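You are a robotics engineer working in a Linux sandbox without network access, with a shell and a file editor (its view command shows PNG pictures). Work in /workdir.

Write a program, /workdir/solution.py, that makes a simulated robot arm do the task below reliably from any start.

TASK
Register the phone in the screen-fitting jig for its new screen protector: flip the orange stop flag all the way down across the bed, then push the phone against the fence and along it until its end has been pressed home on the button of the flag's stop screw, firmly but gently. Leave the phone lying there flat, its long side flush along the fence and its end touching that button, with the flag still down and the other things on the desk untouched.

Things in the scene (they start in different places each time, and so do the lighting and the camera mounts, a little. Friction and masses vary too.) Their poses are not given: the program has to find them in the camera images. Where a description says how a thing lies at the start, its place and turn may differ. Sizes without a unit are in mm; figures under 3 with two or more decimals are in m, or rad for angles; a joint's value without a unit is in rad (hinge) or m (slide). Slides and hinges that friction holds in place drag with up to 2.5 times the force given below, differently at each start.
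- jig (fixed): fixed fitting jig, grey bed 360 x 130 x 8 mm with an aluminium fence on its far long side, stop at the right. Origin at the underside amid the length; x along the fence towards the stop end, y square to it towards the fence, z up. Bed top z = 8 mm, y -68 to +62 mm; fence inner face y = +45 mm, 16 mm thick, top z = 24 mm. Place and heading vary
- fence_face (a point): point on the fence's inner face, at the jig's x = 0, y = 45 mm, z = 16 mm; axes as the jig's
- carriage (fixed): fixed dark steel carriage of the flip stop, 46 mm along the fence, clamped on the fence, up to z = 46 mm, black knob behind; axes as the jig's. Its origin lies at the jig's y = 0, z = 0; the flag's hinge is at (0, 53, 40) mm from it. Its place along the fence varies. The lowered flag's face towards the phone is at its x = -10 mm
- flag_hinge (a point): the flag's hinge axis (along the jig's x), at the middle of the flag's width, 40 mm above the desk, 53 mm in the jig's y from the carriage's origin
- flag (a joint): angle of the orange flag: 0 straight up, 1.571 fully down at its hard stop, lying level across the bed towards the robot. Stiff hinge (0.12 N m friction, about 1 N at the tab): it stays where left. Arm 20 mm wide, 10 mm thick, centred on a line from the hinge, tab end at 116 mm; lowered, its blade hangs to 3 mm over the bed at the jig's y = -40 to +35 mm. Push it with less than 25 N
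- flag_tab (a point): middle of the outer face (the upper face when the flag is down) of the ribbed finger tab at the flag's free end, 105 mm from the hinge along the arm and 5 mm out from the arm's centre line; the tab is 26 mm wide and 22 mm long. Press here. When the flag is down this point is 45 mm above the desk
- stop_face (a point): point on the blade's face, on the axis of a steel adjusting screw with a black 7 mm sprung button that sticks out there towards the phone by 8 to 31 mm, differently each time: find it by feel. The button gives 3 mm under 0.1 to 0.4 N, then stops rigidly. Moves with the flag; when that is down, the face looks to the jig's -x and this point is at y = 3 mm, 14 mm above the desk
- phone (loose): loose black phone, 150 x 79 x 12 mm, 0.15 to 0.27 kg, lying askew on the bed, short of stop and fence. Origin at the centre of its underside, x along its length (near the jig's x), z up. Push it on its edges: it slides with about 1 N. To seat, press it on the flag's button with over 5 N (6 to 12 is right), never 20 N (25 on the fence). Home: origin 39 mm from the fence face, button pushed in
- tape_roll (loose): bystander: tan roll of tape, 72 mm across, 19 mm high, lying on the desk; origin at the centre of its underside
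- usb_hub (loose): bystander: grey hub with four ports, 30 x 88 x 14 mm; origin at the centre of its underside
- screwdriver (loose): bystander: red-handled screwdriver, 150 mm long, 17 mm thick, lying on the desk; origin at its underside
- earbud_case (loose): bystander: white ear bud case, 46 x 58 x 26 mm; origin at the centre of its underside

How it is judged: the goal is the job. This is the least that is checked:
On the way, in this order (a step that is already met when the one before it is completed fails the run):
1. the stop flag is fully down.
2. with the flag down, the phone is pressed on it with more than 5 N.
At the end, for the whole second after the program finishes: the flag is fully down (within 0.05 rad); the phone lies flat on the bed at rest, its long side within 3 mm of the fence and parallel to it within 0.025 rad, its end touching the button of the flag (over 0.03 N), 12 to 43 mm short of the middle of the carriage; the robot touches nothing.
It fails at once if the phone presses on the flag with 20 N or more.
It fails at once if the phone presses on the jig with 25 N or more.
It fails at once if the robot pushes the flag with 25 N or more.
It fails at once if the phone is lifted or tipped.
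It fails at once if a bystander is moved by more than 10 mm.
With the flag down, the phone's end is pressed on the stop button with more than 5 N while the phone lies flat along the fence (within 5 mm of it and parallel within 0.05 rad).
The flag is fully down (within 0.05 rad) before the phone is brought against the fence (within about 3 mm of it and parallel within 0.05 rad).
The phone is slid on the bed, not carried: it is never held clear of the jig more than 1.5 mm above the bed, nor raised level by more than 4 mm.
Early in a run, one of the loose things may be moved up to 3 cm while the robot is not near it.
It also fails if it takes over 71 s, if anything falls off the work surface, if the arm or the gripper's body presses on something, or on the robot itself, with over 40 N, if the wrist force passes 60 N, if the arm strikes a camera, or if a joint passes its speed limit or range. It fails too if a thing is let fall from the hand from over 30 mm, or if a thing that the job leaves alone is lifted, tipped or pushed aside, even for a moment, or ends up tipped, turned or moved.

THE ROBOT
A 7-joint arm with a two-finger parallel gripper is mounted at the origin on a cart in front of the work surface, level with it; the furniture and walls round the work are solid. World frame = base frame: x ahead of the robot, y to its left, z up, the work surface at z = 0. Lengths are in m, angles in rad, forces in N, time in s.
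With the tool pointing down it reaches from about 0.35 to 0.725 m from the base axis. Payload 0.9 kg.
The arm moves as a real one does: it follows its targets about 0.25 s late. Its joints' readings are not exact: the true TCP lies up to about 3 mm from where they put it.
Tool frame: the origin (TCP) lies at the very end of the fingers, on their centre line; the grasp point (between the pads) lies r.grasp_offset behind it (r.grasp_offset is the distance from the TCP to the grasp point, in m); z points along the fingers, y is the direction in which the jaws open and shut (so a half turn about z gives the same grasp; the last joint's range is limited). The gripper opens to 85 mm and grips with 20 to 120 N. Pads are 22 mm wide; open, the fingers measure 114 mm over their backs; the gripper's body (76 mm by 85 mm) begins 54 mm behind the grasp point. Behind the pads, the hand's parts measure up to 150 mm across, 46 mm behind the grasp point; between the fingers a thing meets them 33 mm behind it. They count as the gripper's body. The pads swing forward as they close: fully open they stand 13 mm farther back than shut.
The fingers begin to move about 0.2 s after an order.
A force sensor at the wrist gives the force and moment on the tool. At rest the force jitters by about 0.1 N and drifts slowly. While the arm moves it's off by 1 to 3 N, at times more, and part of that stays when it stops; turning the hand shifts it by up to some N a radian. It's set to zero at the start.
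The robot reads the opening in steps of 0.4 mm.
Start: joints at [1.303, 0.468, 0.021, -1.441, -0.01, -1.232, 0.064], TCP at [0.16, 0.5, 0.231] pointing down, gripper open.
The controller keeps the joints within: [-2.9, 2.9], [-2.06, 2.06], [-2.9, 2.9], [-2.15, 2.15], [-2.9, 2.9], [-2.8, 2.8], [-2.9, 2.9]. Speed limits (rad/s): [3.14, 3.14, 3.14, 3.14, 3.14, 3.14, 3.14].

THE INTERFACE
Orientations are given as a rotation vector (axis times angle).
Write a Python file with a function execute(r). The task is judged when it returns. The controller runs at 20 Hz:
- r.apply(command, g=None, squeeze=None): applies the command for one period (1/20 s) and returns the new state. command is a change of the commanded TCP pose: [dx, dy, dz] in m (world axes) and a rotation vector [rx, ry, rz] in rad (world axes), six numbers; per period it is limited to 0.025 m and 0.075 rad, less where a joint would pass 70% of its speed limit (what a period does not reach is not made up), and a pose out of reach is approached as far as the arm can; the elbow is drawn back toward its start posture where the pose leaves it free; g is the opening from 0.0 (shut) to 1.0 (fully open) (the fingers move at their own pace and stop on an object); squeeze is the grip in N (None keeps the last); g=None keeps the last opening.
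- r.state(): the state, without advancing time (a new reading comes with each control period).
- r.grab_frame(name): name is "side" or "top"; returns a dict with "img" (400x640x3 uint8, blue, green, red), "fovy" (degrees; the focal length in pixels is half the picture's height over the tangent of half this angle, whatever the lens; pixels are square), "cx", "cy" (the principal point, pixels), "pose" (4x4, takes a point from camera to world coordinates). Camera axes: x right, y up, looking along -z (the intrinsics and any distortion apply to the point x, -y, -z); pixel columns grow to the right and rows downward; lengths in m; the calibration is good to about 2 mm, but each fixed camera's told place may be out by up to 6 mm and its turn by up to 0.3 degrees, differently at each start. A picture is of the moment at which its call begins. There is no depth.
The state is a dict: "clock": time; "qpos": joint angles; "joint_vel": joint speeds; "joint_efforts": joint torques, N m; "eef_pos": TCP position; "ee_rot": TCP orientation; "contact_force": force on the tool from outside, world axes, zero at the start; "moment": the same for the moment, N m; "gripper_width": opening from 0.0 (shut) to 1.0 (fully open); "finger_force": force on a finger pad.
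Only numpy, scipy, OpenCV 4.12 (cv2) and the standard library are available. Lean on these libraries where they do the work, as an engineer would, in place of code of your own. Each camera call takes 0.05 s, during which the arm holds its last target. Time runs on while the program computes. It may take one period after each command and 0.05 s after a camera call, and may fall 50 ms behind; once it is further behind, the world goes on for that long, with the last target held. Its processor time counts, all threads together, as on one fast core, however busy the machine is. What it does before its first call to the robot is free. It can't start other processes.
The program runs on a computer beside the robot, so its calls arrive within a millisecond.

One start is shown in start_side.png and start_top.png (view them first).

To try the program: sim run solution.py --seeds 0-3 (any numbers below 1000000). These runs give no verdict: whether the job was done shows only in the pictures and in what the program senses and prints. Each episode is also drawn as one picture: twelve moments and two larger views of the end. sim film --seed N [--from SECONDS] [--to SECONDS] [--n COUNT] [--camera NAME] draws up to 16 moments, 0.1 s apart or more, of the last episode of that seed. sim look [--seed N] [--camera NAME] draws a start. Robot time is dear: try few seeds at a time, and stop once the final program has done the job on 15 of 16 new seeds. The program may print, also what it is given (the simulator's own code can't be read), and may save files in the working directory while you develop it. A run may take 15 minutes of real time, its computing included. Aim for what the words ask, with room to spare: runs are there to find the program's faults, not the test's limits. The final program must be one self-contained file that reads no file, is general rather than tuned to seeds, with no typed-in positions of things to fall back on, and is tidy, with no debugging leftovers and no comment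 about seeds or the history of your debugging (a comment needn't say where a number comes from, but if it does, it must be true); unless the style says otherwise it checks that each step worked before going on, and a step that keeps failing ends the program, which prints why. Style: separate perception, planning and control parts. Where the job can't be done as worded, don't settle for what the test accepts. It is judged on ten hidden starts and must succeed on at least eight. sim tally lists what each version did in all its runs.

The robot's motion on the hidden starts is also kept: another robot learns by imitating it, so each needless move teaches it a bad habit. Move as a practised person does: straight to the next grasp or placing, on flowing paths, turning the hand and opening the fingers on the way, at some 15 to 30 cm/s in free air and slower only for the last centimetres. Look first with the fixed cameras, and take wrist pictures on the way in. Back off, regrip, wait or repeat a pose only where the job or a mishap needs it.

View /workdir/start_side.png

View /workdir/start_top.png

```bash
cd /workdir; ls -la; sim --help; nproc
```

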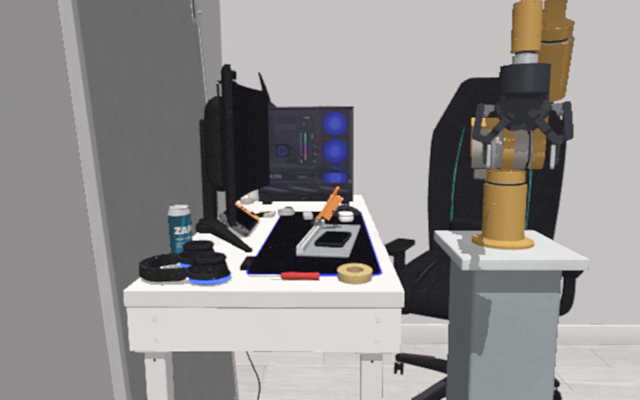

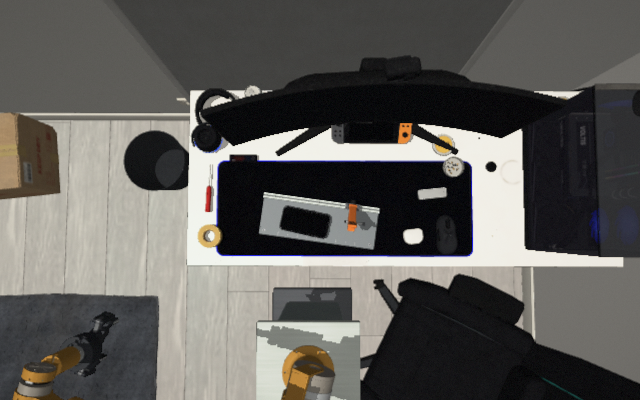

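```text
total 668
drwxr-xr-x  3 agent agent   4096 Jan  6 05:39 .
drwxr-xr-x 23 root  root    4096 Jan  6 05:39 ..
drwxr-xr-x  2 agent agent   4096 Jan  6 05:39 pics
-rw-r--r--  1 agent agent 317169 Jan  1  1970 start_side.png
-rw-r--r--  1 agent agent 349494 Jan  1  1970 start_top.png
usage: sim [-h] {run,look,film,tally} ...

positional arguments:
  {run,look,film,tally}

options:
  -h, --help            show this help message and exit
4
```

```bash
cd /workdir; sim run --help; sim look --help; sim film --help; mkdir -p data; cat > grab.py <<'E'
import numpy as np, pickle, time
def execute(r):
    s=r.state()
    d={n:[r.grab_frame(n) for _ in range(3)] for n in('top','side')}
    d['s']=s
    print(s, r.grasp_offset, [a for a in dir(r) if not a.startswith('_')])
    for n in ('top','side'): print({k:v for k,v in d[n][0].items() if k!='img'})
    f='data/g_%d.pkl'%int(abs(d['top'][0]['pose'][:3,3].sum())*1e8)
    print(f)
    pickle.dump(d,open(f,'wb'))
E
sim run grab.py --seeds 0-5; ls data pics
```

```text
usage: sim run [-h] [--seeds SEEDS] [--film] program

positional arguments:
  program

options:
  -h, --help     show this help message and exit
  --seeds SEEDS
  --film
usage: sim look [-h] [--seed SEED] [--camera CAMERA]

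options:
  -h, --help       show this help message and exit
  --seed SEED
  --camera CAMERA
usage: sim film [-h] [--seed SEED] [--from START] [--to STOP] [--n N]
                [--camera CAMERA]

options:
  -h, --help       show this help message and exit
  --seed SEED
  --from START
  --to STOP
  --n N
  --camera CAMERA
seed 0: ran (1.6 s)
  peaks (forces smoothed over 0.04 s; joint_speed as a share of its limit): {'wrist_N': 0.01, 'joint_speed': 0.0}
  printed:
    {'clock': 0.0, 'qpos': array([ 1.30339468,  0.46904629,  0.0205656 , -1.44211356, -0.00968826,
           -1.23201327,  0.06441059]), 'joint_vel': array([-7.36826282e-04, -5.58866754e-05, -5.36198386e-04,  2.37019688e-04,
            6.76890525e-05,  9.29084614e-04,  3.86575080e-04]), 'joint_efforts': array([-3.62359337e-02, -2.14038915e+01, -8.88368884e-01,  8.22908366e+00,
           -4.84419581e-01, -2.91925328e-03,  3.46014976e-02]), 'eef_pos': array([0.1598748 , 0.49969318, 0.23067875]), 'ee_rot': array([ 2.53684245e+00,  1.85172039e+00, -1.94969572e-03]), 'contact_force': array([0., 0., 0.]), 'moment': array([-0.00181993, -0.0011772 , -0.00273746]), 'finger_force': 0.0, 'gripper_width': 1.0001990632318503} 0.0187 ['Unreachable', 'apply', 'grab_frame', 'grasp_offset', 'state']
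    {'fovy': 47.12922802806133, 'cx': 320.7428098323279, 'cy': 200.8051104722508, 'pose': array([[ 2.68882940e-03,  9.98368529e-01, -5.70355281e-02,
             4.44149702e-01],
           [-9.99995288e-01,  2.76892975e-03,  1.32541220e-03,
            -1.80260868e-02],
           [ 1.48117720e-03,  5.70316955e-02,  9.98371270e-01,
             1.41982407e+00],
           [ 0.00000000e+00,  0.00000000e+00,  0.00000000e+00,
             1.00000000e+00]])}
    {'fovy': 45.34437710139066, 'cx': 316.3682965136886, 'cy': 198.4953648257997, 'pose': array([[-0.99871011, -0.00621329, -0.05039353,  0.43477106],
           [-0.04885192, -0.15298467,  0.98702035,  1.27023671],
           [-0.01384208,  0.98820903,  0.15248381,  0.30967567],
           [ 0.        ,  0.        ,  0.        ,  1.        ]])}
    data/g_184594768.pkl
seed 1: ran (1.6 s)
  peaks (forces smoothed over 0.04 s; joint_speed as a share of its limit): {'wrist_N': 0.01, 'joint_speed': 0.0}
  printed:
    {'clock': 0.0, 'qpos': array([ 1.30340142,  0.46905246,  0.02055621, -1.44212026, -0.00968636,
           -1.23199546,  0.06439729]), 'joint_vel': array([-0.00062735,  0.00022215,  0.00089216,  0.00088469,  0.00016167,
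            0.0003608 ,  0.00060106]), 'joint_efforts': array([-3.11888828e-02, -2.13663367e+01, -8.70314898e-01,  8.27378851e+00,
           -4.50966196e-01,  1.15044409e-02,  3.40134897e-02]), 'eef_pos': array([0.15987559, 0.4996948 , 0.23067366]), 'ee_rot': array([ 2.53683327e+00,  1.85173525e+00, -1.94155270e-03]), 'contact_force': array([0., 0., 0.]), 'moment': array([ 0.00270135, -0.00618057,  0.00182859]), 'finger_force': 0.0, 'gripper_width': 1.0001990632318503} 0.0187 ['Unreachable', 'apply', 'grab_frame', 'grasp_offset', 'state']
    {'fovy': 47.12922802806133, 'cx': 320.7428098323279, 'cy': 200.8051104722508, 'pose': array([[-0.01931169,  0.99928638, -0.03246227,  0.44392593],
           [-0.9997961 , -0.01910957,  0.00652514, -0.02871668],
           [ 0.00590014,  0.03258167,  0.99945166,  1.41534032],
           [ 0.        ,  0.        ,  0.        ,  1.        ]])}
    {'fovy': 45.34437710139066, 'cx': 316.3682965136886, 'cy': 198.4953648257997, 'pose': array([[-0.99944845, -0.00250118, -0.03311397,  0.45235336],
           [-0.03216549, -0.17501345,  0.98404048,  1.27522831],
           [-0.00825665,  0.98456287,  0.17483647,  0.33287824],
           [ 0.        ,  0.        ,  0.        ,  1.        ]])}
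    data/g_183054957.pkl
seed 2: ran (1.6 s)
  peaks (forces smoothed over 0.04 s; joint_speed as a share of its limit): {'wrist_N': 0.01, 'joint_speed': 0.0}
  printed:
    {'clock': 0.0, 'qpos': array([ 1.30341048,  0.46905269,  0.02056054, -1.44211419, -0.00969368,
           -1.23199006,  0.06440178]), 'joint_vel': array([ 4.78537315e-04,  5.20858886e-04,  5.32496085e-04, -3.08781579e-04,
            6.92458841e-05, -2.11995585e-05,  3.69639280e-04]), 'joint_efforts': array([-3.69134376e-02, -2.14008078e+01, -9.26443593e-01,  8.22867402e+00,
           -4.74131029e-01, -3.70458952e-04, -6.02001198e-03]), 'eef_pos': array([0.15987225, 0.49970076, 0.23067561]), 'ee_rot': array([ 2.53682601e+00,  1.85175098e+00, -1.92293822e-03]), 'contact_force': array([0., 0., 0.]), 'moment': array([ 0.00068033,  0.00354931, -0.00193309]), 'finger_force': 0.0, 'gripper_width': 1.0001990632318503} 0.0187 ['Unreachable', 'apply', 'grab_frame', 'grasp_offset', 'state']
    {'fovy': 47.12922802806133, 'cx': 320.7428098323279, 'cy': 200.8051104722508, 'pose': array([[-0.02942718,  0.99806997, -0.05468441,  0.43019785],
           [-0.99955674, -0.02962983, -0.00289857, -0.03624125],
           [-0.00451326,  0.05457487,  0.99849948,  1.44420929],
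           [ 0.        ,  0.        ,  0.        ,  1.        ]])}
    {'fovy': 45.34437710139066, 'cx': 316.3682965136886, 'cy': 198.4953648257997, 'pose': array([[-0.99861712, -0.01636196, -0.04996133,  0.45743243],
           [-0.04658937, -0.16487327,  0.9852138 ,  1.27017566],
           [-0.02435732,  0.98617904,  0.16388298,  0.32796531],
           [ 0.        ,  0.        ,  0.        ,  1.        ]])}
    data/g_183816590.pkl
seed 3: ran (1.6 s)
  peaks (forces smoothed over 0.04 s; joint_speed as a share of its limit): {'wrist_N': 0.01, 'joint_speed': 0.0}
  printed:
    {'clock': 0.0, 'qpos': array([ 1.30340395,  0.46905147,  0.02055382, -1.44211496, -0.0096773 ,
           -1.23199901,  0.0644039 ]), 'joint_vel': array([ 8.77438321e-05,  6.68617091e-04, -6.39104715e-05, -1.34468493e-04,
           -2.93468149e-04, -6.63004496e-04,  2.72007435e-04]), 'joint_efforts': array([ 1.21452576e-03, -2.13847706e+01, -9.06836619e-01,  8.19437695e+00,
           -4.75107387e-01,  2.14273194e-02,  4.18513478e-02]), 'eef_pos': array([0.15987315, 0.49969633, 0.23067561]), 'ee_rot': array([ 2.53684787e+00,  1.85172786e+00, -1.94573270e-03]), 'contact_force': array([0., 0., 0.]), 'moment': array([-0.00179787, -0.00249936, -0.00382196]), 'finger_force': 0.0, 'gripper_width': 1.0001990632318503} 0.0187 ['Unreachable', 'apply', 'grab_frame', 'grasp_offset', 'state']
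    {'fovy': 47.12922802806133, 'cx': 320.7428098323279, 'cy': 200.8051104722508, 'pose': array([[-0.01252004,  0.99910742, -0.04034366,  0.44544816],
           [-0.99991707, -0.0126315 , -0.00250899, -0.03666737],
           [-0.00301635,  0.0403089 ,  0.99918271,  1.4391262 ],
           [ 0.        ,  0.        ,  0.        ,  1.        ]])}
    {'fovy': 45.34437710139066, 'cx': 316.3682965136886, 'cy': 198.4953648257997, 'pose': array([[-0.99762272,  0.03687448, -0.05821662,  0.43438504],
           [-0.06358298, -0.16678474,  0.98394108,  1.26771893],
           [ 0.02657267,  0.98530357,  0.16873284,  0.32466182],
           [ 0.        ,  0.        ,  0.        ,  1.        ]])}
    data/g_184790699.pkl
seed 4: ran (1.6 s)
  peaks (forces smoothed over 0.04 s; joint_speed as a share of its limit): {'wrist_N': 0.01, 'joint_speed': 0.0}
  printed:
    {'clock': 0.0, 'qpos': array([ 1.303403  ,  0.46905274,  0.02055864, -1.44210956, -0.00968495,
           -1.23199947,  0.06438929]), 'joint_vel': array([-2.04620233e-04, -7.82865784e-05, -2.59871484e-04,  4.13587398e-04,
           -6.33180028e-06, -3.57445871e-04,  2.70066304e-04]), 'joint_efforts': array([-2.34362269e-02, -2.14312011e+01, -9.20560380e-01,  8.23556114e+00,
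           -4.92191554e-01,  4.90697390e-02, -1.51176701e-02]), 'eef_pos': array([0.15987417, 0.49969876, 0.23067681]), 'ee_rot': array([ 2.53682773e+00,  1.85175295e+00, -1.93619387e-03]), 'contact_force': array([0., 0., 0.]), 'moment': array([ 0.00709897, -0.00509878,  0.00762348]), 'finger_force': 0.0, 'gripper_width': 1.0001990632318503} 0.0187 ['Unreachable', 'apply', 'grab_frame', 'grasp_offset', 'state']
    {'fovy': 47.12922802806133, 'cx': 320.7428098323279, 'cy': 200.8051104722508, 'pose': array([[-0.03293846,  0.99770503, -0.0591586 ,  0.44611601],
           [-0.99943589, -0.03249183,  0.00849613, -0.03050996],
           [ 0.00655446,  0.05940508,  0.99821244,  1.41193806],
           [ 0.        ,  0.        ,  0.        ,  1.        ]])}
    {'fovy': 45.34437710139066, 'cx': 316.3682965136886, 'cy': 198.4953648257997, 'pose': array([[-0.99754503,  0.03707729, -0.05940697,  0.44137049],
           [-0.06458416, -0.15917154,  0.98513619,  1.27649871],
           [ 0.02707028,  0.98655446,  0.16117538,  0.33344033],
           [ 0.        ,  0.        ,  0.        ,  1.        ]])}
    data/g_182754411.pkl
seed 5: ran (1.6 s)
  peaks (forces smoothed over 0.04 s; joint_speed as a share of its limit): {'wrist_N': 0.01, 'joint_speed': 0.0}
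  printed:
    {'clock': 0.0, 'qpos': array([ 1.30340445,  0.4690456 ,  0.02055689, -1.44212522, -0.00968368,
           -1.23200793,  0.06438725]), 'joint_vel': array([-3.55370095e-04, -4.09466266e-04,  3.11497390e-04,  2.25348868e-04,
            3.65344736e-05, -1.15171767e-03, -1.64000582e-04]), 'joint_efforts': array([-7.77219239e-03, -2.14403225e+01, -8.86140764e-01,  8.17709067e+00,
           -4.98968416e-01, -9.69714544e-03,  4.99270648e-02]), 'eef_pos': array([0.15987163, 0.49969008, 0.23067551]), 'ee_rot': array([ 2.53681760e+00,  1.85174877e+00, -1.95701687e-03]), 'contact_force': array([0., 0., 0.]), 'moment': array([-0.00059994,  0.00160586,  0.00257421]), 'finger_force': 0.0, 'gripper_width': 1.0001990632318503} 0.0187 ['Unreachable', 'apply', 'grab_frame', 'grasp_offset', 'state']
    {'fovy': 47.12922802806133, 'cx': 320.7428098323279, 'cy': 200.8051104722508, 'pose': array([[-0.0198772 ,  0.9976691 , -0.06527833,  0.42053513],
           [-0.99979919, -0.01966862,  0.00383641, -0.03032543],
           [ 0.00254354,  0.06534148,  0.99785972,  1.44194626],
           [ 0.        ,  0.        ,  0.        ,  1.        ]])}
    {'fovy': 45.34437710139066, 'cx': 316.3682965136886, 'cy': 198.4953648257997, 'pose': array([[-0.99940338, -0.01684364, -0.03015263,  0.46330919],
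           [-0.02691642, -0.16722194,  0.98555179,  1.26503432],
           [-0.02164246,  0.98577539,  0.1666688 ,  0.31875846],
           [ 0.        ,  0.        ,  0.        ,  1.        ]])}
    data/g_183215596.pkl
6 run
data:
g_182754411.pkl
g_183054957.pkl
g_183215596.pkl
g_183816590.pkl
g_184594768.pkl
g_184790699.pkl

pics:
```

```bash
cd /workdir; i=0; for f in 184594768 183054957 183816590 184790699 182754411 183215596; do mv data/g_$f.pkl data/s$i.pkl; i=$((i+1)); done
cat > crops.py <<'E'
import pickle,cv2,numpy as np
T=[];S=[]
for i in range(6):
    d=pickle.load(open(f'data/s{i}.pkl','rb'))
    T.append(cv2.resize(d['top'][0]['img'][160:275,225:415],None,fx=5,fy=5,interpolation=cv2.INTER_CUBIC))
    S.append(cv2.resize(d['side'][0]['img'][170:285,240:430],None,fx=5,fy=5,interpolation=cv2.INTER_CUBIC))
for n,A in(('t',T),('s',S)):
    cv2.imwrite(f'pics/crop_{n}.png',np.vstack([np.hstack(A[k:k+2]) for k in(0,2,4)]))
E
python3 crops.py
```

View /workdir/pics/crop_t.png

View /workdir/pics/crop_s.png

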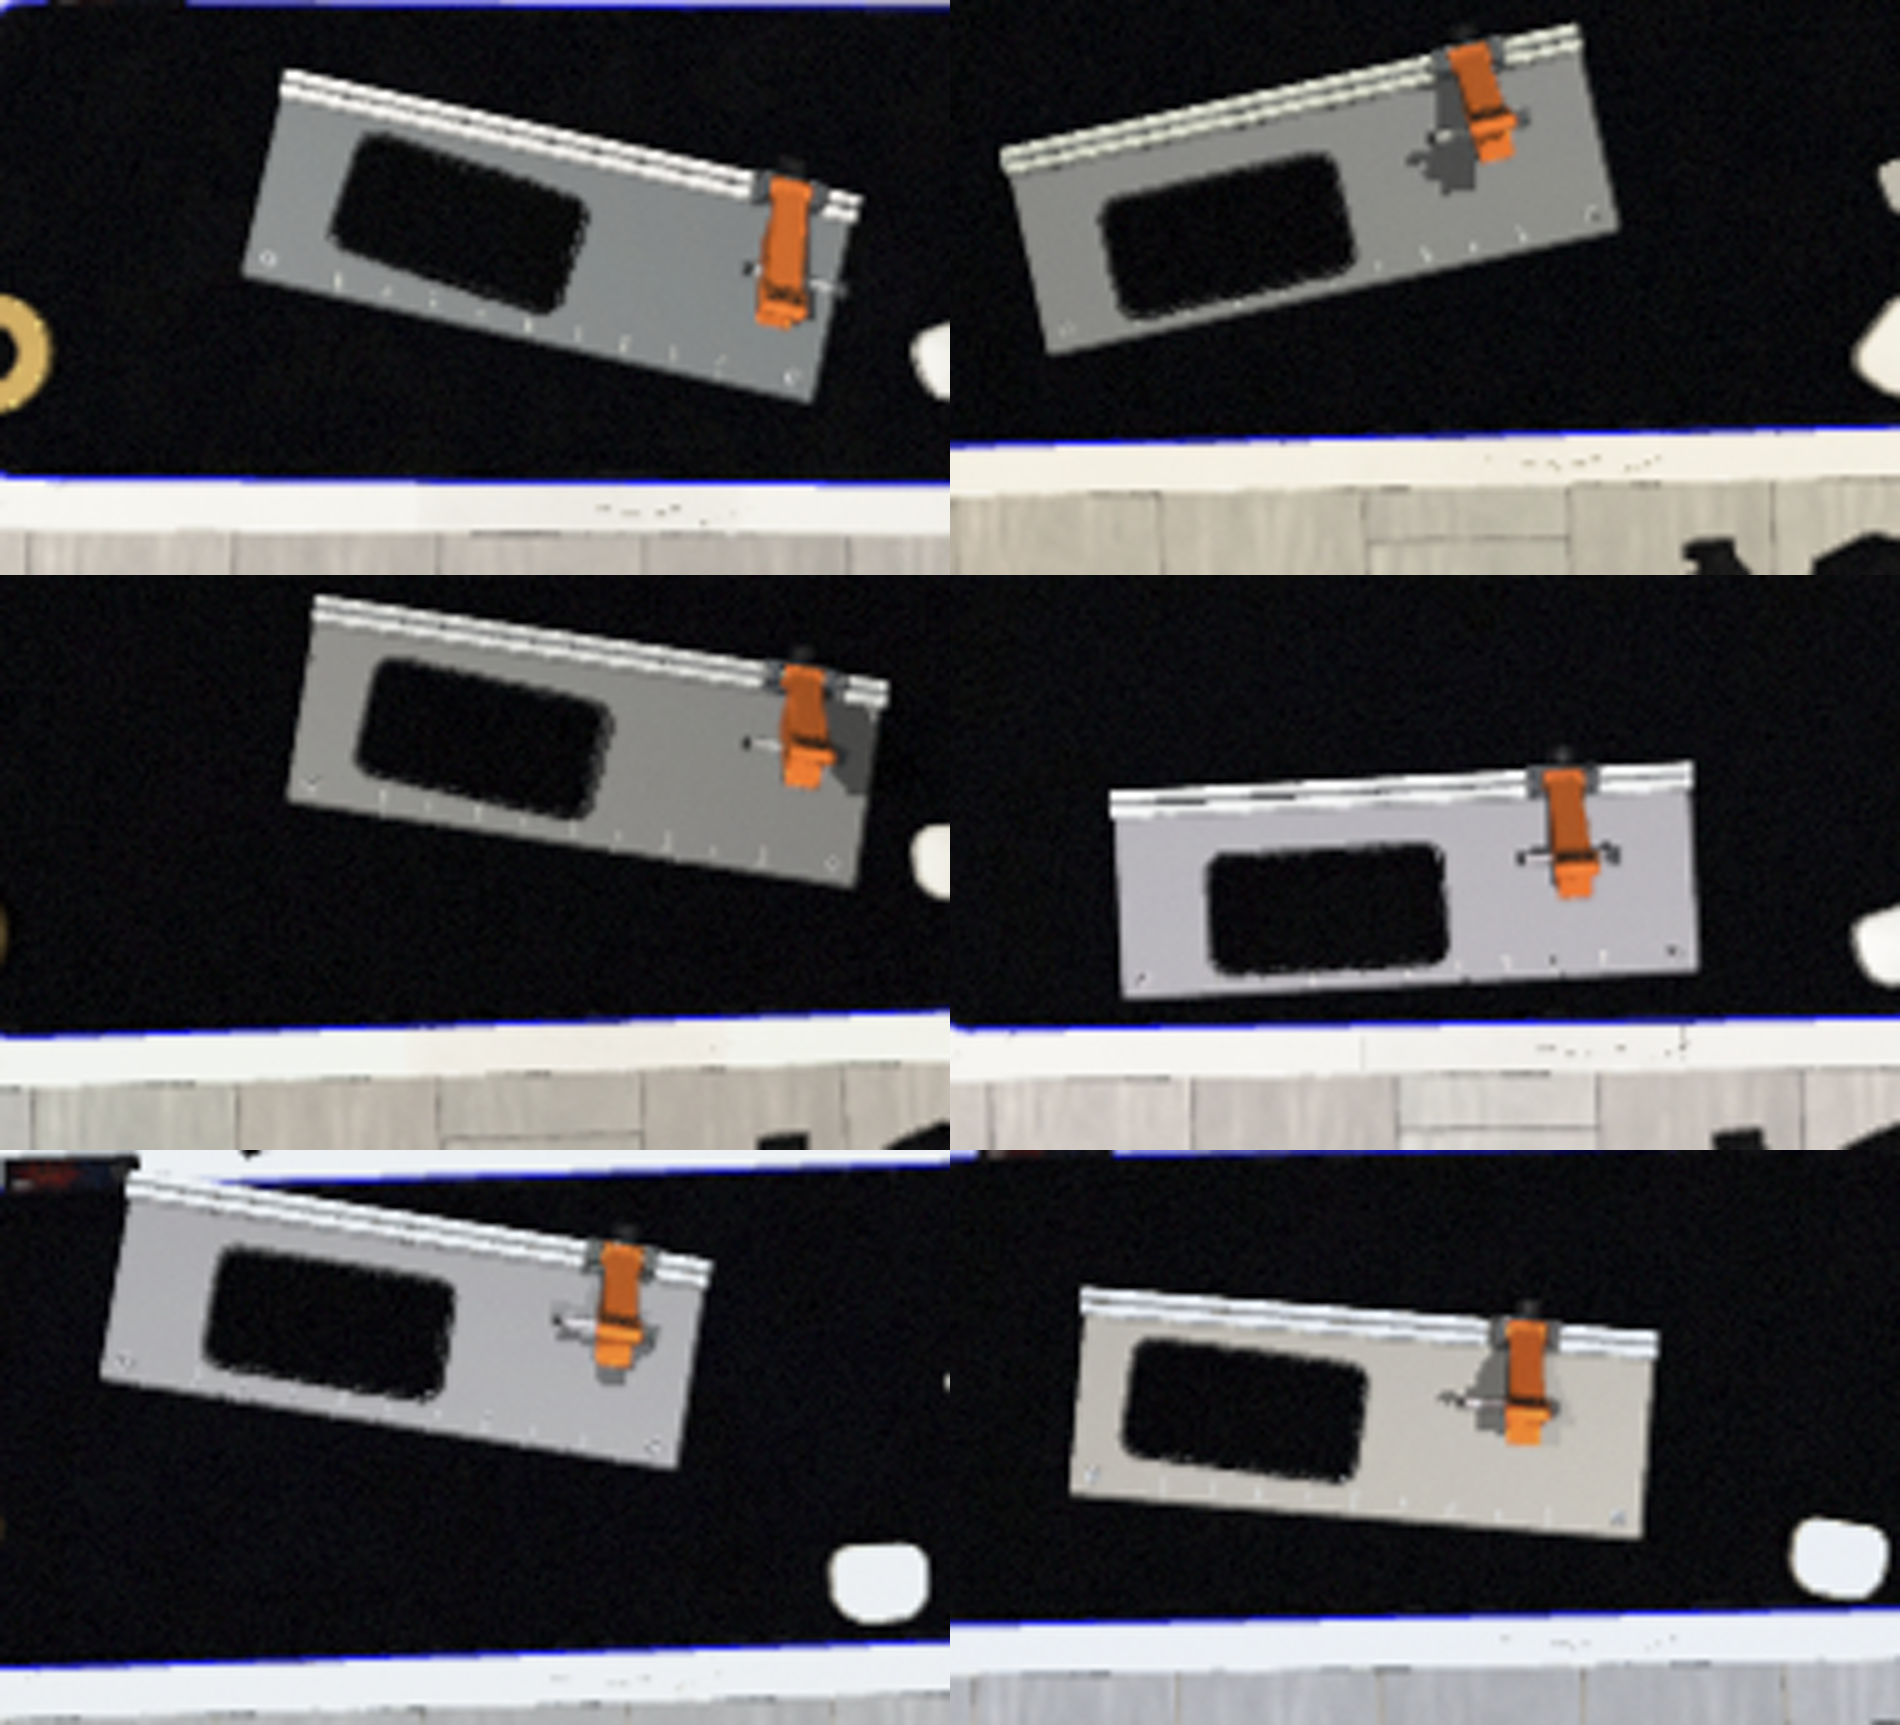

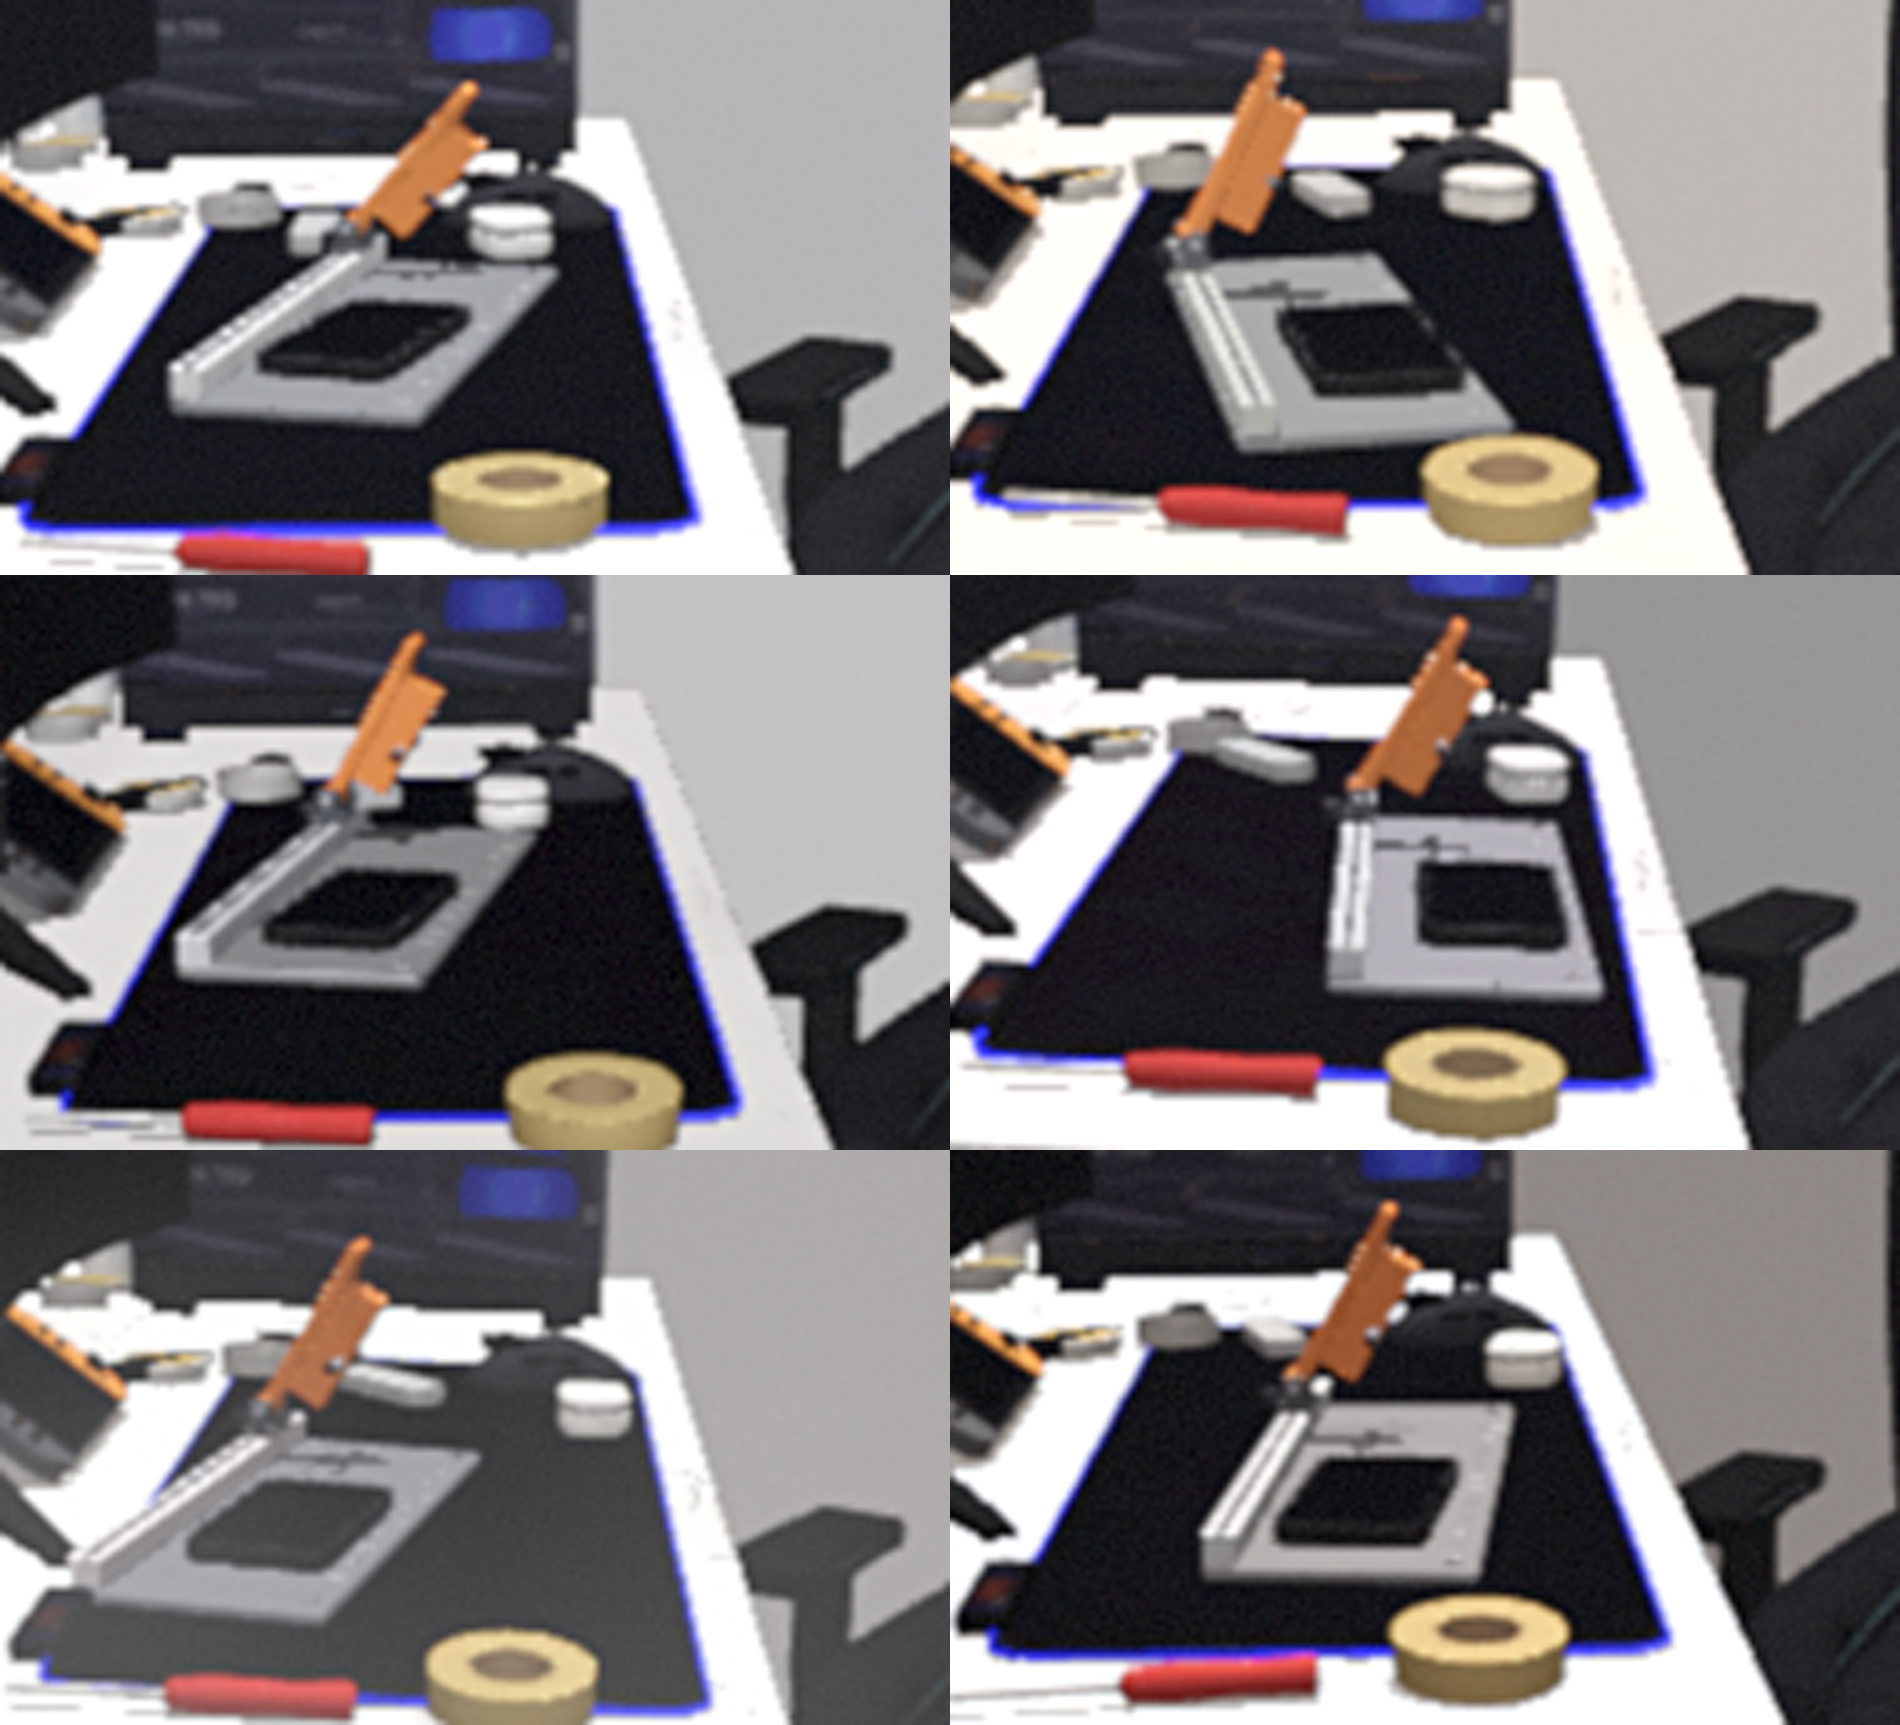

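```bash
cd /workdir; cat > p_head.py <<'E'
"""Register a phone in the screen-fitting jig.

The shut fingers swing the stop flag down. The open fingers then cradle the
phone's near rear corner: one finger pushes the long side to the fence, the
other pushes the end along the fence and presses the phone on the stop button.

Parts: perception (pictures to poses), planning (poses to paths), control
(paths and force-guided pushes), and the job, which runs and checks the steps.
Units are m, rad, N and s.
"""
from dataclasses import dataclass
from itertools import product

import cv2
import numpy as np
from scipy.interpolate import BPoly
from scipy.ndimage import gaussian_filter1d, map_coordinates
from scipy.optimize import least_squares, minimize
from scipy.spatial.transform import Rotation

# Sizes of the things, in the jig's frame.
BED_HALF_LENGTH, BED_NEAR, BED_FAR, BED_TOP = 0.180, -0.068, 0.062, 0.008
FENCE_FACE, FENCE_BACK, FENCE_TOP = 0.045, 0.061, 0.024
HINGE_Y, HINGE_Z = 0.053, 0.040
FLAG_DOWN = np.pi / 2
TAB_RADIUS, TAB_OUT = 0.105, 0.005
FLAG_HALF_WIDTH = 0.010
BUTTON_SHORTEST, BUTTON_LONGEST, BUTTON_TRAVEL = 0.008, 0.031, 0.003
PHONE_HALF_LENGTH, PHONE_HALF_WIDTH, PHONE_TOP = 0.075, 0.0395, 0.020

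# The flag's arm, tab and blade: ranges along the hinge, along the arm, outwards.
FLAG_BOXES = (
    ((-0.010, 0.010), (0.000, 0.116), (-0.005, 0.005)),
    ((-0.013, 0.013), (0.094, 0.116), (-0.005, 0.005)),
    ((-0.010, 0.010), (0.018, 0.093), (-0.029, 0.000)),
)


class StepFailed(Exception):
    """A step of the job did not work; the message says why."""


@dataclass
class Frame:
    """A frame lying level: its place and heading in its parent frame."""
    x: float
    y: float
    heading: float

    @property
    def axes(self):
        c, s = np.cos(self.heading), np.sin(self.heading)
        return np.array([[c, -s, 0.0], [s, c, 0.0], [0.0, 0.0, 1.0]])

    def to_parent(self, points):
        return np.asarray(points) @ self.axes.T + (self.x, self.y, 0.0)

    def to_local(self, points):
        return (np.asarray(points) - (self.x, self.y, 0.0)) @ self.axes


@dataclass
class Flag:
    """The stop flag: its carriage's place along the fence, and its angle."""
    x: float
    angle: float

    def to_jig(self, points):
        """Points given along the hinge, along the arm and outwards."""
        c, s = np.cos(self.angle), np.sin(self.angle)
        axes = np.array([[1.0, 0.0, 0.0], [0.0, -s, c], [0.0, c, s]])
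        return np.asarray(points) @ axes + (self.x, HINGE_Y, HINGE_Z)


E
cat > p_perc.py <<'E'
# ------------------------------------------------------------------ perception

class Picture:
    """One camera picture with its calibration."""

    def __init__(self, frame):
        self.image = frame["img"]
        self.grey = cv2.cvtColor(self.image, cv2.COLOR_BGR2GRAY).astype(np.float32)
        self.pose = np.asarray(frame["pose"])
        self.focal = self.image.shape[0] / 2 / np.tan(np.radians(frame["fovy"]) / 2)
        self.centre = np.array([frame["cx"], frame["cy"]])

    def project(self, points):
        """Pixels (column, row) of world points."""
        p = (points - self.pose[:3, 3]) @ self.pose[:3, :3]
        return self.centre + self.focal * p[..., :2] * (1, -1) / -p[..., 2:]

    def sample(self, pixels):
        return map_coordinates(self.grey, [pixels[..., 1], pixels[..., 0]], order=1, mode="nearest")

    def plan_view(self, frame, height, half_cells, cell):
        """The picture redrawn on a level grid centred on a frame (rows along its y)."""
        corners = np.array([(-1, -1), (1, -1), (1, 1), (-1, 1)]) * half_cells
        pixels = self.project(frame.to_parent(np.c_[corners * cell, np.full(4, height)]))
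        warp = cv2.getPerspectiveTransform(np.float32(pixels), np.float32(corners + half_cells))
        return cv2.warpPerspective(self.grey, warp, tuple(int(n) for n in 2 * half_cells + 1))

    def orange(self):
        hsv = cv2.cvtColor(self.image, cv2.COLOR_BGR2HSV)
        return cv2.inRange(hsv, (4, 110, 70), (19, 255, 255)).astype(np.float32) / 255


def search_rectangle(picture, region, reach, half_size, height, polarity):
    """Coarse world frame of a bright (+1) or dark (-1) level rectangle near a region's frame."""
    cell, band, bright = 0.003, 3, 120
    columns, rows = 2 * np.round(np.array(half_size) / cell - 0.5).astype(int) + 1
    template = np.full((rows + 2 * band, columns + 2 * band), -1, np.float32)
    template[band:-band, band:-band] = 1
    template[2 * band:-2 * band, 2 * band:-2 * band] = 0
    template /= polarity * np.where(template > 0, (template > 0).sum(), (template < 0).sum())
    half_cells = np.round((np.array(half_size) + reach) / cell).astype(int)
    candidates = []
    for turn in np.arange(-0.6, 0.61, 0.05):
        frame = Frame(region.x, region.y, region.heading + turn)
        view = np.minimum(picture.plan_view(frame, height, half_cells, cell), bright)
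        scores = cv2.matchTemplate(view, template, cv2.TM_CCORR)
        _, score, _, at = cv2.minMaxLoc(scores)
        offset = (np.array(at) - (np.array(scores.shape[::-1]) - 1) / 2) * cell
        candidates.append((score, *frame.to_parent([*offset, 0.0])[:2], frame.heading))
    return Frame(*max(candidates)[1:])


def box_outline(picture, frame, low, high, inset):
    """Points on the four level silhouette edges of a box, and the edges' anticlockwise directions."""
    eye = frame.to_local(picture.pose[:3, 3])
    corners = np.array([(low[0], low[1]), (high[0], low[1]), (high[0], high[1]), (low[0], high[1])])
    points, directions = [], []
    for a, b in zip(corners, np.roll(corners, -1, axis=0)):
        length = np.linalg.norm(b - a)
        along = (b - a) / length
        faces_eye = np.dot(eye[:2] - a, (along[1], -along[0])) > 0
        for s in np.linspace(inset, length - inset, int(length / 0.005)):
            points.append([*(a + s * along), low[2] if faces_eye else high[2]])
            directions.append([*along, 0.0])
    return np.array(points), np.array(directions)


def find_edges(picture, frame, outline, polarity, span):
    """Sub-pixel edges within span pixels of an outline: its points that show, pixels, normals."""
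    points, directions = outline
    pixels = picture.project(frame.to_parent(points))
    tangents = picture.project(frame.to_parent(points + 0.001 * directions)) - pixels
    normals = tangents[:, ::-1] * (-1, 1) / np.linalg.norm(tangents, axis=1, keepdims=True)
    step = 0.1
    offsets = np.arange(-span - 1, span + 1, step)
    profiles = picture.sample(pixels[:, None] + offsets[:, None] * normals[:, None])
    slopes = -polarity * gaussian_filter1d(profiles, 0.5 / step, order=1, mode="nearest") / step
    found = offsets[slopes.argmax(axis=1)]
    shows = (slopes.max(axis=1) > 15) & (np.abs(found) < span)
    return points[shows], (pixels + found[:, None] * normals)[shows], normals[shows]


def fit_outline(picture, frame, outline, polarity):
    """Refine a frame on the edges of its outline; also gives the share of the outline that fits."""
    for span in (3.0, 1.5):
        points, pixels, normals = find_edges(picture, frame, outline, polarity, span)
        if len(points) < 10:
            return frame, 0.0

        def misfit(pose):
            return np.sum((picture.project(Frame(*pose).to_parent(points)) - pixels) * normals, axis=1)

        fit = least_squares(misfit, (frame.x, frame.y, frame.heading), loss="soft_l1",
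                            f_scale=0.4, x_scale=(0.001, 0.001, 0.01))
        frame = Frame(*fit.x)
    return frame, np.sum(np.abs(fit.fun) < 0.8) / len(outline[0])


def find_jig(top):
    """The jig's frame in the world, searched for over the arm's reach on the desk."""
    workspace = Frame(0.53, 0.0, -np.pi / 2)
    half_size = (BED_HALF_LENGTH, (BED_FAR - BED_NEAR) / 2)
    jig = search_rectangle(top, workspace, (0.25, 0.20), half_size, BED_TOP, +1)
    outline = box_outline(top, jig, (-BED_HALF_LENGTH, BED_NEAR, 0.0),
                          (BED_HALF_LENGTH, BED_FAR, BED_TOP), 0.020)
    jig, share = fit_outline(top, jig, outline, +1)
    if share < 0.5:
        raise StepFailed("the jig was not found in the top picture")
    return jig


def find_phone(top, jig):
    """The phone's frame in the jig's, or None if too little of it shows."""
    half_size = np.array([PHONE_HALF_LENGTH, PHONE_HALF_WIDTH])
    phone = search_rectangle(top, jig, (0.15, 0.08), half_size, PHONE_TOP, -1)
    outline = box_outline(top, phone, (*-half_size, BED_TOP), (*half_size, PHONE_TOP), 0.012)
    phone, share = fit_outline(top, phone, outline, -1)
    if share < 0.5:
        return None
    return Frame(*jig.to_local([phone.x, phone.y, 0.0])[:2], phone.heading - jig.heading)


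class FlagView:
    """The orange pixels over the jig in one picture, for comparing with the flag's model."""

    CORNERS = np.array([list(product(*box)) for box in FLAG_BOXES])
    FINE = 4

    def __init__(self, picture, jig, x_range):
        self.picture, self.jig = picture, jig
        swept = list(product(x_range, (BED_NEAR - 0.015, BED_FAR + 0.025), (0.0, 0.175)))
        pixels = picture.project(jig.to_parent(swept))
        self.origin = np.maximum(pixels.min(axis=0).astype(int), 0)
        end = pixels.max(axis=0).astype(int)
        mask = picture.orange()[self.origin[1]:end[1], self.origin[0]:end[0]]
        count, labels, stats, _ = cv2.connectedComponentsWithStats(
            cv2.dilate(np.uint8(mask), np.ones((3, 3), np.uint8)))
        if count < 2:
            raise StepFailed("the orange flag was not found")
        self.mask = mask * (labels == 1 + stats[1:, cv2.CC_STAT_AREA].argmax())

    @staticmethod
    def centroid(mask):
        m = cv2.moments(mask)
        return np.array([m["m10"], m["m01"]]) / max(m["m00"], 1e-6)

    def draw(self, flag, shift=0.0):
        canvas = np.zeros(np.array(self.mask.shape) * self.FINE, np.uint8)
        pixels = self.picture.project(self.jig.to_parent(flag.to_jig(self.CORNERS)))
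        for box in (pixels - self.origin + shift + 0.5) * self.FINE - 0.5:
            cv2.fillConvexPoly(canvas, cv2.convexHull(np.int32(box * 16)), 255, shift=4)
        return np.float32(cv2.resize(canvas, self.mask.shape[::-1], interpolation=cv2.INTER_AREA)) / 255

    def misfit(self, flag, shape_only=False):
        model = self.draw(flag)
        if shape_only:
            model = self.draw(flag, self.centroid(self.mask) - self.centroid(model))
        return float(np.sum((model - self.mask) ** 2) / self.mask.sum())


def find_flag(top, side, jig):
    """Fit the flag's model. The cameras disagree on place, so the side one gives shape only."""
    above = FlagView(top, jig, (-BED_HALF_LENGTH, BED_HALF_LENGTH))
    guesses = product(np.arange(-0.05, BED_HALF_LENGTH, 0.01), (0.2, 0.6, 1.0))
    guess = np.array(min(guesses, key=lambda g: above.misfit(Flag(*g))))
    beside = FlagView(side, jig, (guess[0] - 0.03, guess[0] + 0.03))
    fit = minimize(lambda g: above.misfit(Flag(*g)) + beside.misfit(Flag(*g), shape_only=True),
                   guess, method="Nelder-Mead",
                   options={"initial_simplex": guess + [(0, 0), (0.005, 0), (0, 0.15)], "maxfev": 50})
    flag = Flag(*fit.x)
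    if above.misfit(flag) > 0.7:
        raise StepFailed("the orange patch over the jig does not look like the flag")
    return flag


E
cat p_head.py p_perc.py > perc.py
cat > tp.py <<'E'
import pickle,time,sys,glob
from perc import *
out=[]
for f in sys.argv[1:]:
    d=pickle.load(open(f,'rb'))
    for k in range(2):
        top,side=Picture(d['top'][k]),Picture(d['side'][k])
        t=time.process_time();jig=find_jig(top);t1=time.process_time();ph=find_phone(top,jig);t2=time.process_time();fl=find_flag(top,side,jig);t3=time.process_time()
        print(f,np.round([jig.x,jig.y,jig.heading+np.pi/2,ph.x,ph.y,ph.heading,fl.x,fl.angle],4),np.round([t1-t,t2-t1,t3-t2],3),FlagView(top,jig,(-.18,.18)).misfit(fl))
    row=[]
    for P in(top,side):
        o=(P.project(jig.to_parent([0,0,0.04]))-(70,42)).astype(int)
        im=cv2.resize(P.image[o[1]:o[1]+84,o[0]:o[0]+140],None,fx=5,fy=5,interpolation=cv2.INTER_CUBIC)
        px=lambda p:np.int32((P.project(jig.to_parent(p))-o+.5)*5)
        for q in px(box_outline(P,jig,(-.18,-.068,0),(.18,.062,.008),0)[0]): cv2.circle(im,tuple(map(int,q)),1,(0,255,0),-1)
        cv2.polylines(im,[px(ph.to_parent([(-.075,-.0395,.02),(.075,-.0395,.02),(.075,.0395,.02),(-.075,.0395,.02)]))],True,(0,255,255))
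        for b in px(fl.to_jig(FlagView.CORNERS)): cv2.polylines(im,[cv2.convexHull(b)],True,(255,255,0))
        row.append(im)
    out.append(np.vstack(row))
cv2.imwrite('pics/fit.png',np.vstack([np.hstack(out[:3]),np.hstack(out[3:6])]))
E
python3 tp.py data/s?.pkl
```

View /workdir/pics/fit.png

```text
data/s0.pkl [ 0.5103 -0.0621 -0.2158 -0.0548 -0.0085 -0.105   0.1364  0.7031] [0.043 0.016 0.046] 0.09279685467481613
data/s0.pkl [ 0.5103 -0.0621 -0.2157 -0.0547 -0.0085 -0.1044  0.1361  0.7007] [0.035 0.014 0.038] 0.08583492785692215
data/s1.pkl [ 0.5048  0.0357  0.1981 -0.0561 -0.0208  0.0074  0.1101  0.4543] [0.035 0.015 0.038] 0.10901781916618347
data/s1.pkl [ 0.5048  0.0357  0.198  -0.0561 -0.0208  0.0067  0.1101  0.4529] [0.037 0.015 0.034] 0.10500102490186691
data/s2.pkl [ 0.5358 -0.0985 -0.1801 -0.0626 -0.0124 -0.0712  0.1253  0.5113] [0.036 0.012 0.033] 0.11012569069862366
data/s2.pkl [ 0.5358 -0.0985 -0.1801 -0.0626 -0.0124 -0.0719  0.126   0.5109] [0.035 0.013 0.031] 0.10945835709571838
data/s3.pkl [ 0.4446 -0.0163  0.0387 -0.0491 -0.0186  0.0039  0.0995  0.4979] [0.037 0.013 0.031] 0.1441885381937027
data/s3.pkl [ 0.4446 -0.0163  0.0385 -0.0492 -0.0186  0.0038  0.0991  0.4973] [0.036 0.014 0.034] 0.12278354167938232
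data/s4.pkl [ 0.557   0.0033 -0.1872 -0.0437 -0.014  -0.0046  0.1249  0.5179] [0.037 0.015 0.037] 0.1167241707444191
data/s4.pkl [ 0.557   0.0033 -0.1869 -0.0437 -0.0139 -0.0049  0.1256  0.5166] [0.036 0.014 0.036] 0.1127433255314827
data/s5.pkl [ 0.4829  0.0074 -0.0972 -0.0728 -0.0078 -0.0522  0.0973  0.5029] [0.037 0.015 0.034] 0.13532163202762604
data/s5.pkl [ 0.4829  0.0074 -0.0972 -0.0727 -0.0078 -0.0524  0.0976  0.5067] [0.036 0.014 0.033] 0.13836292922496796
```

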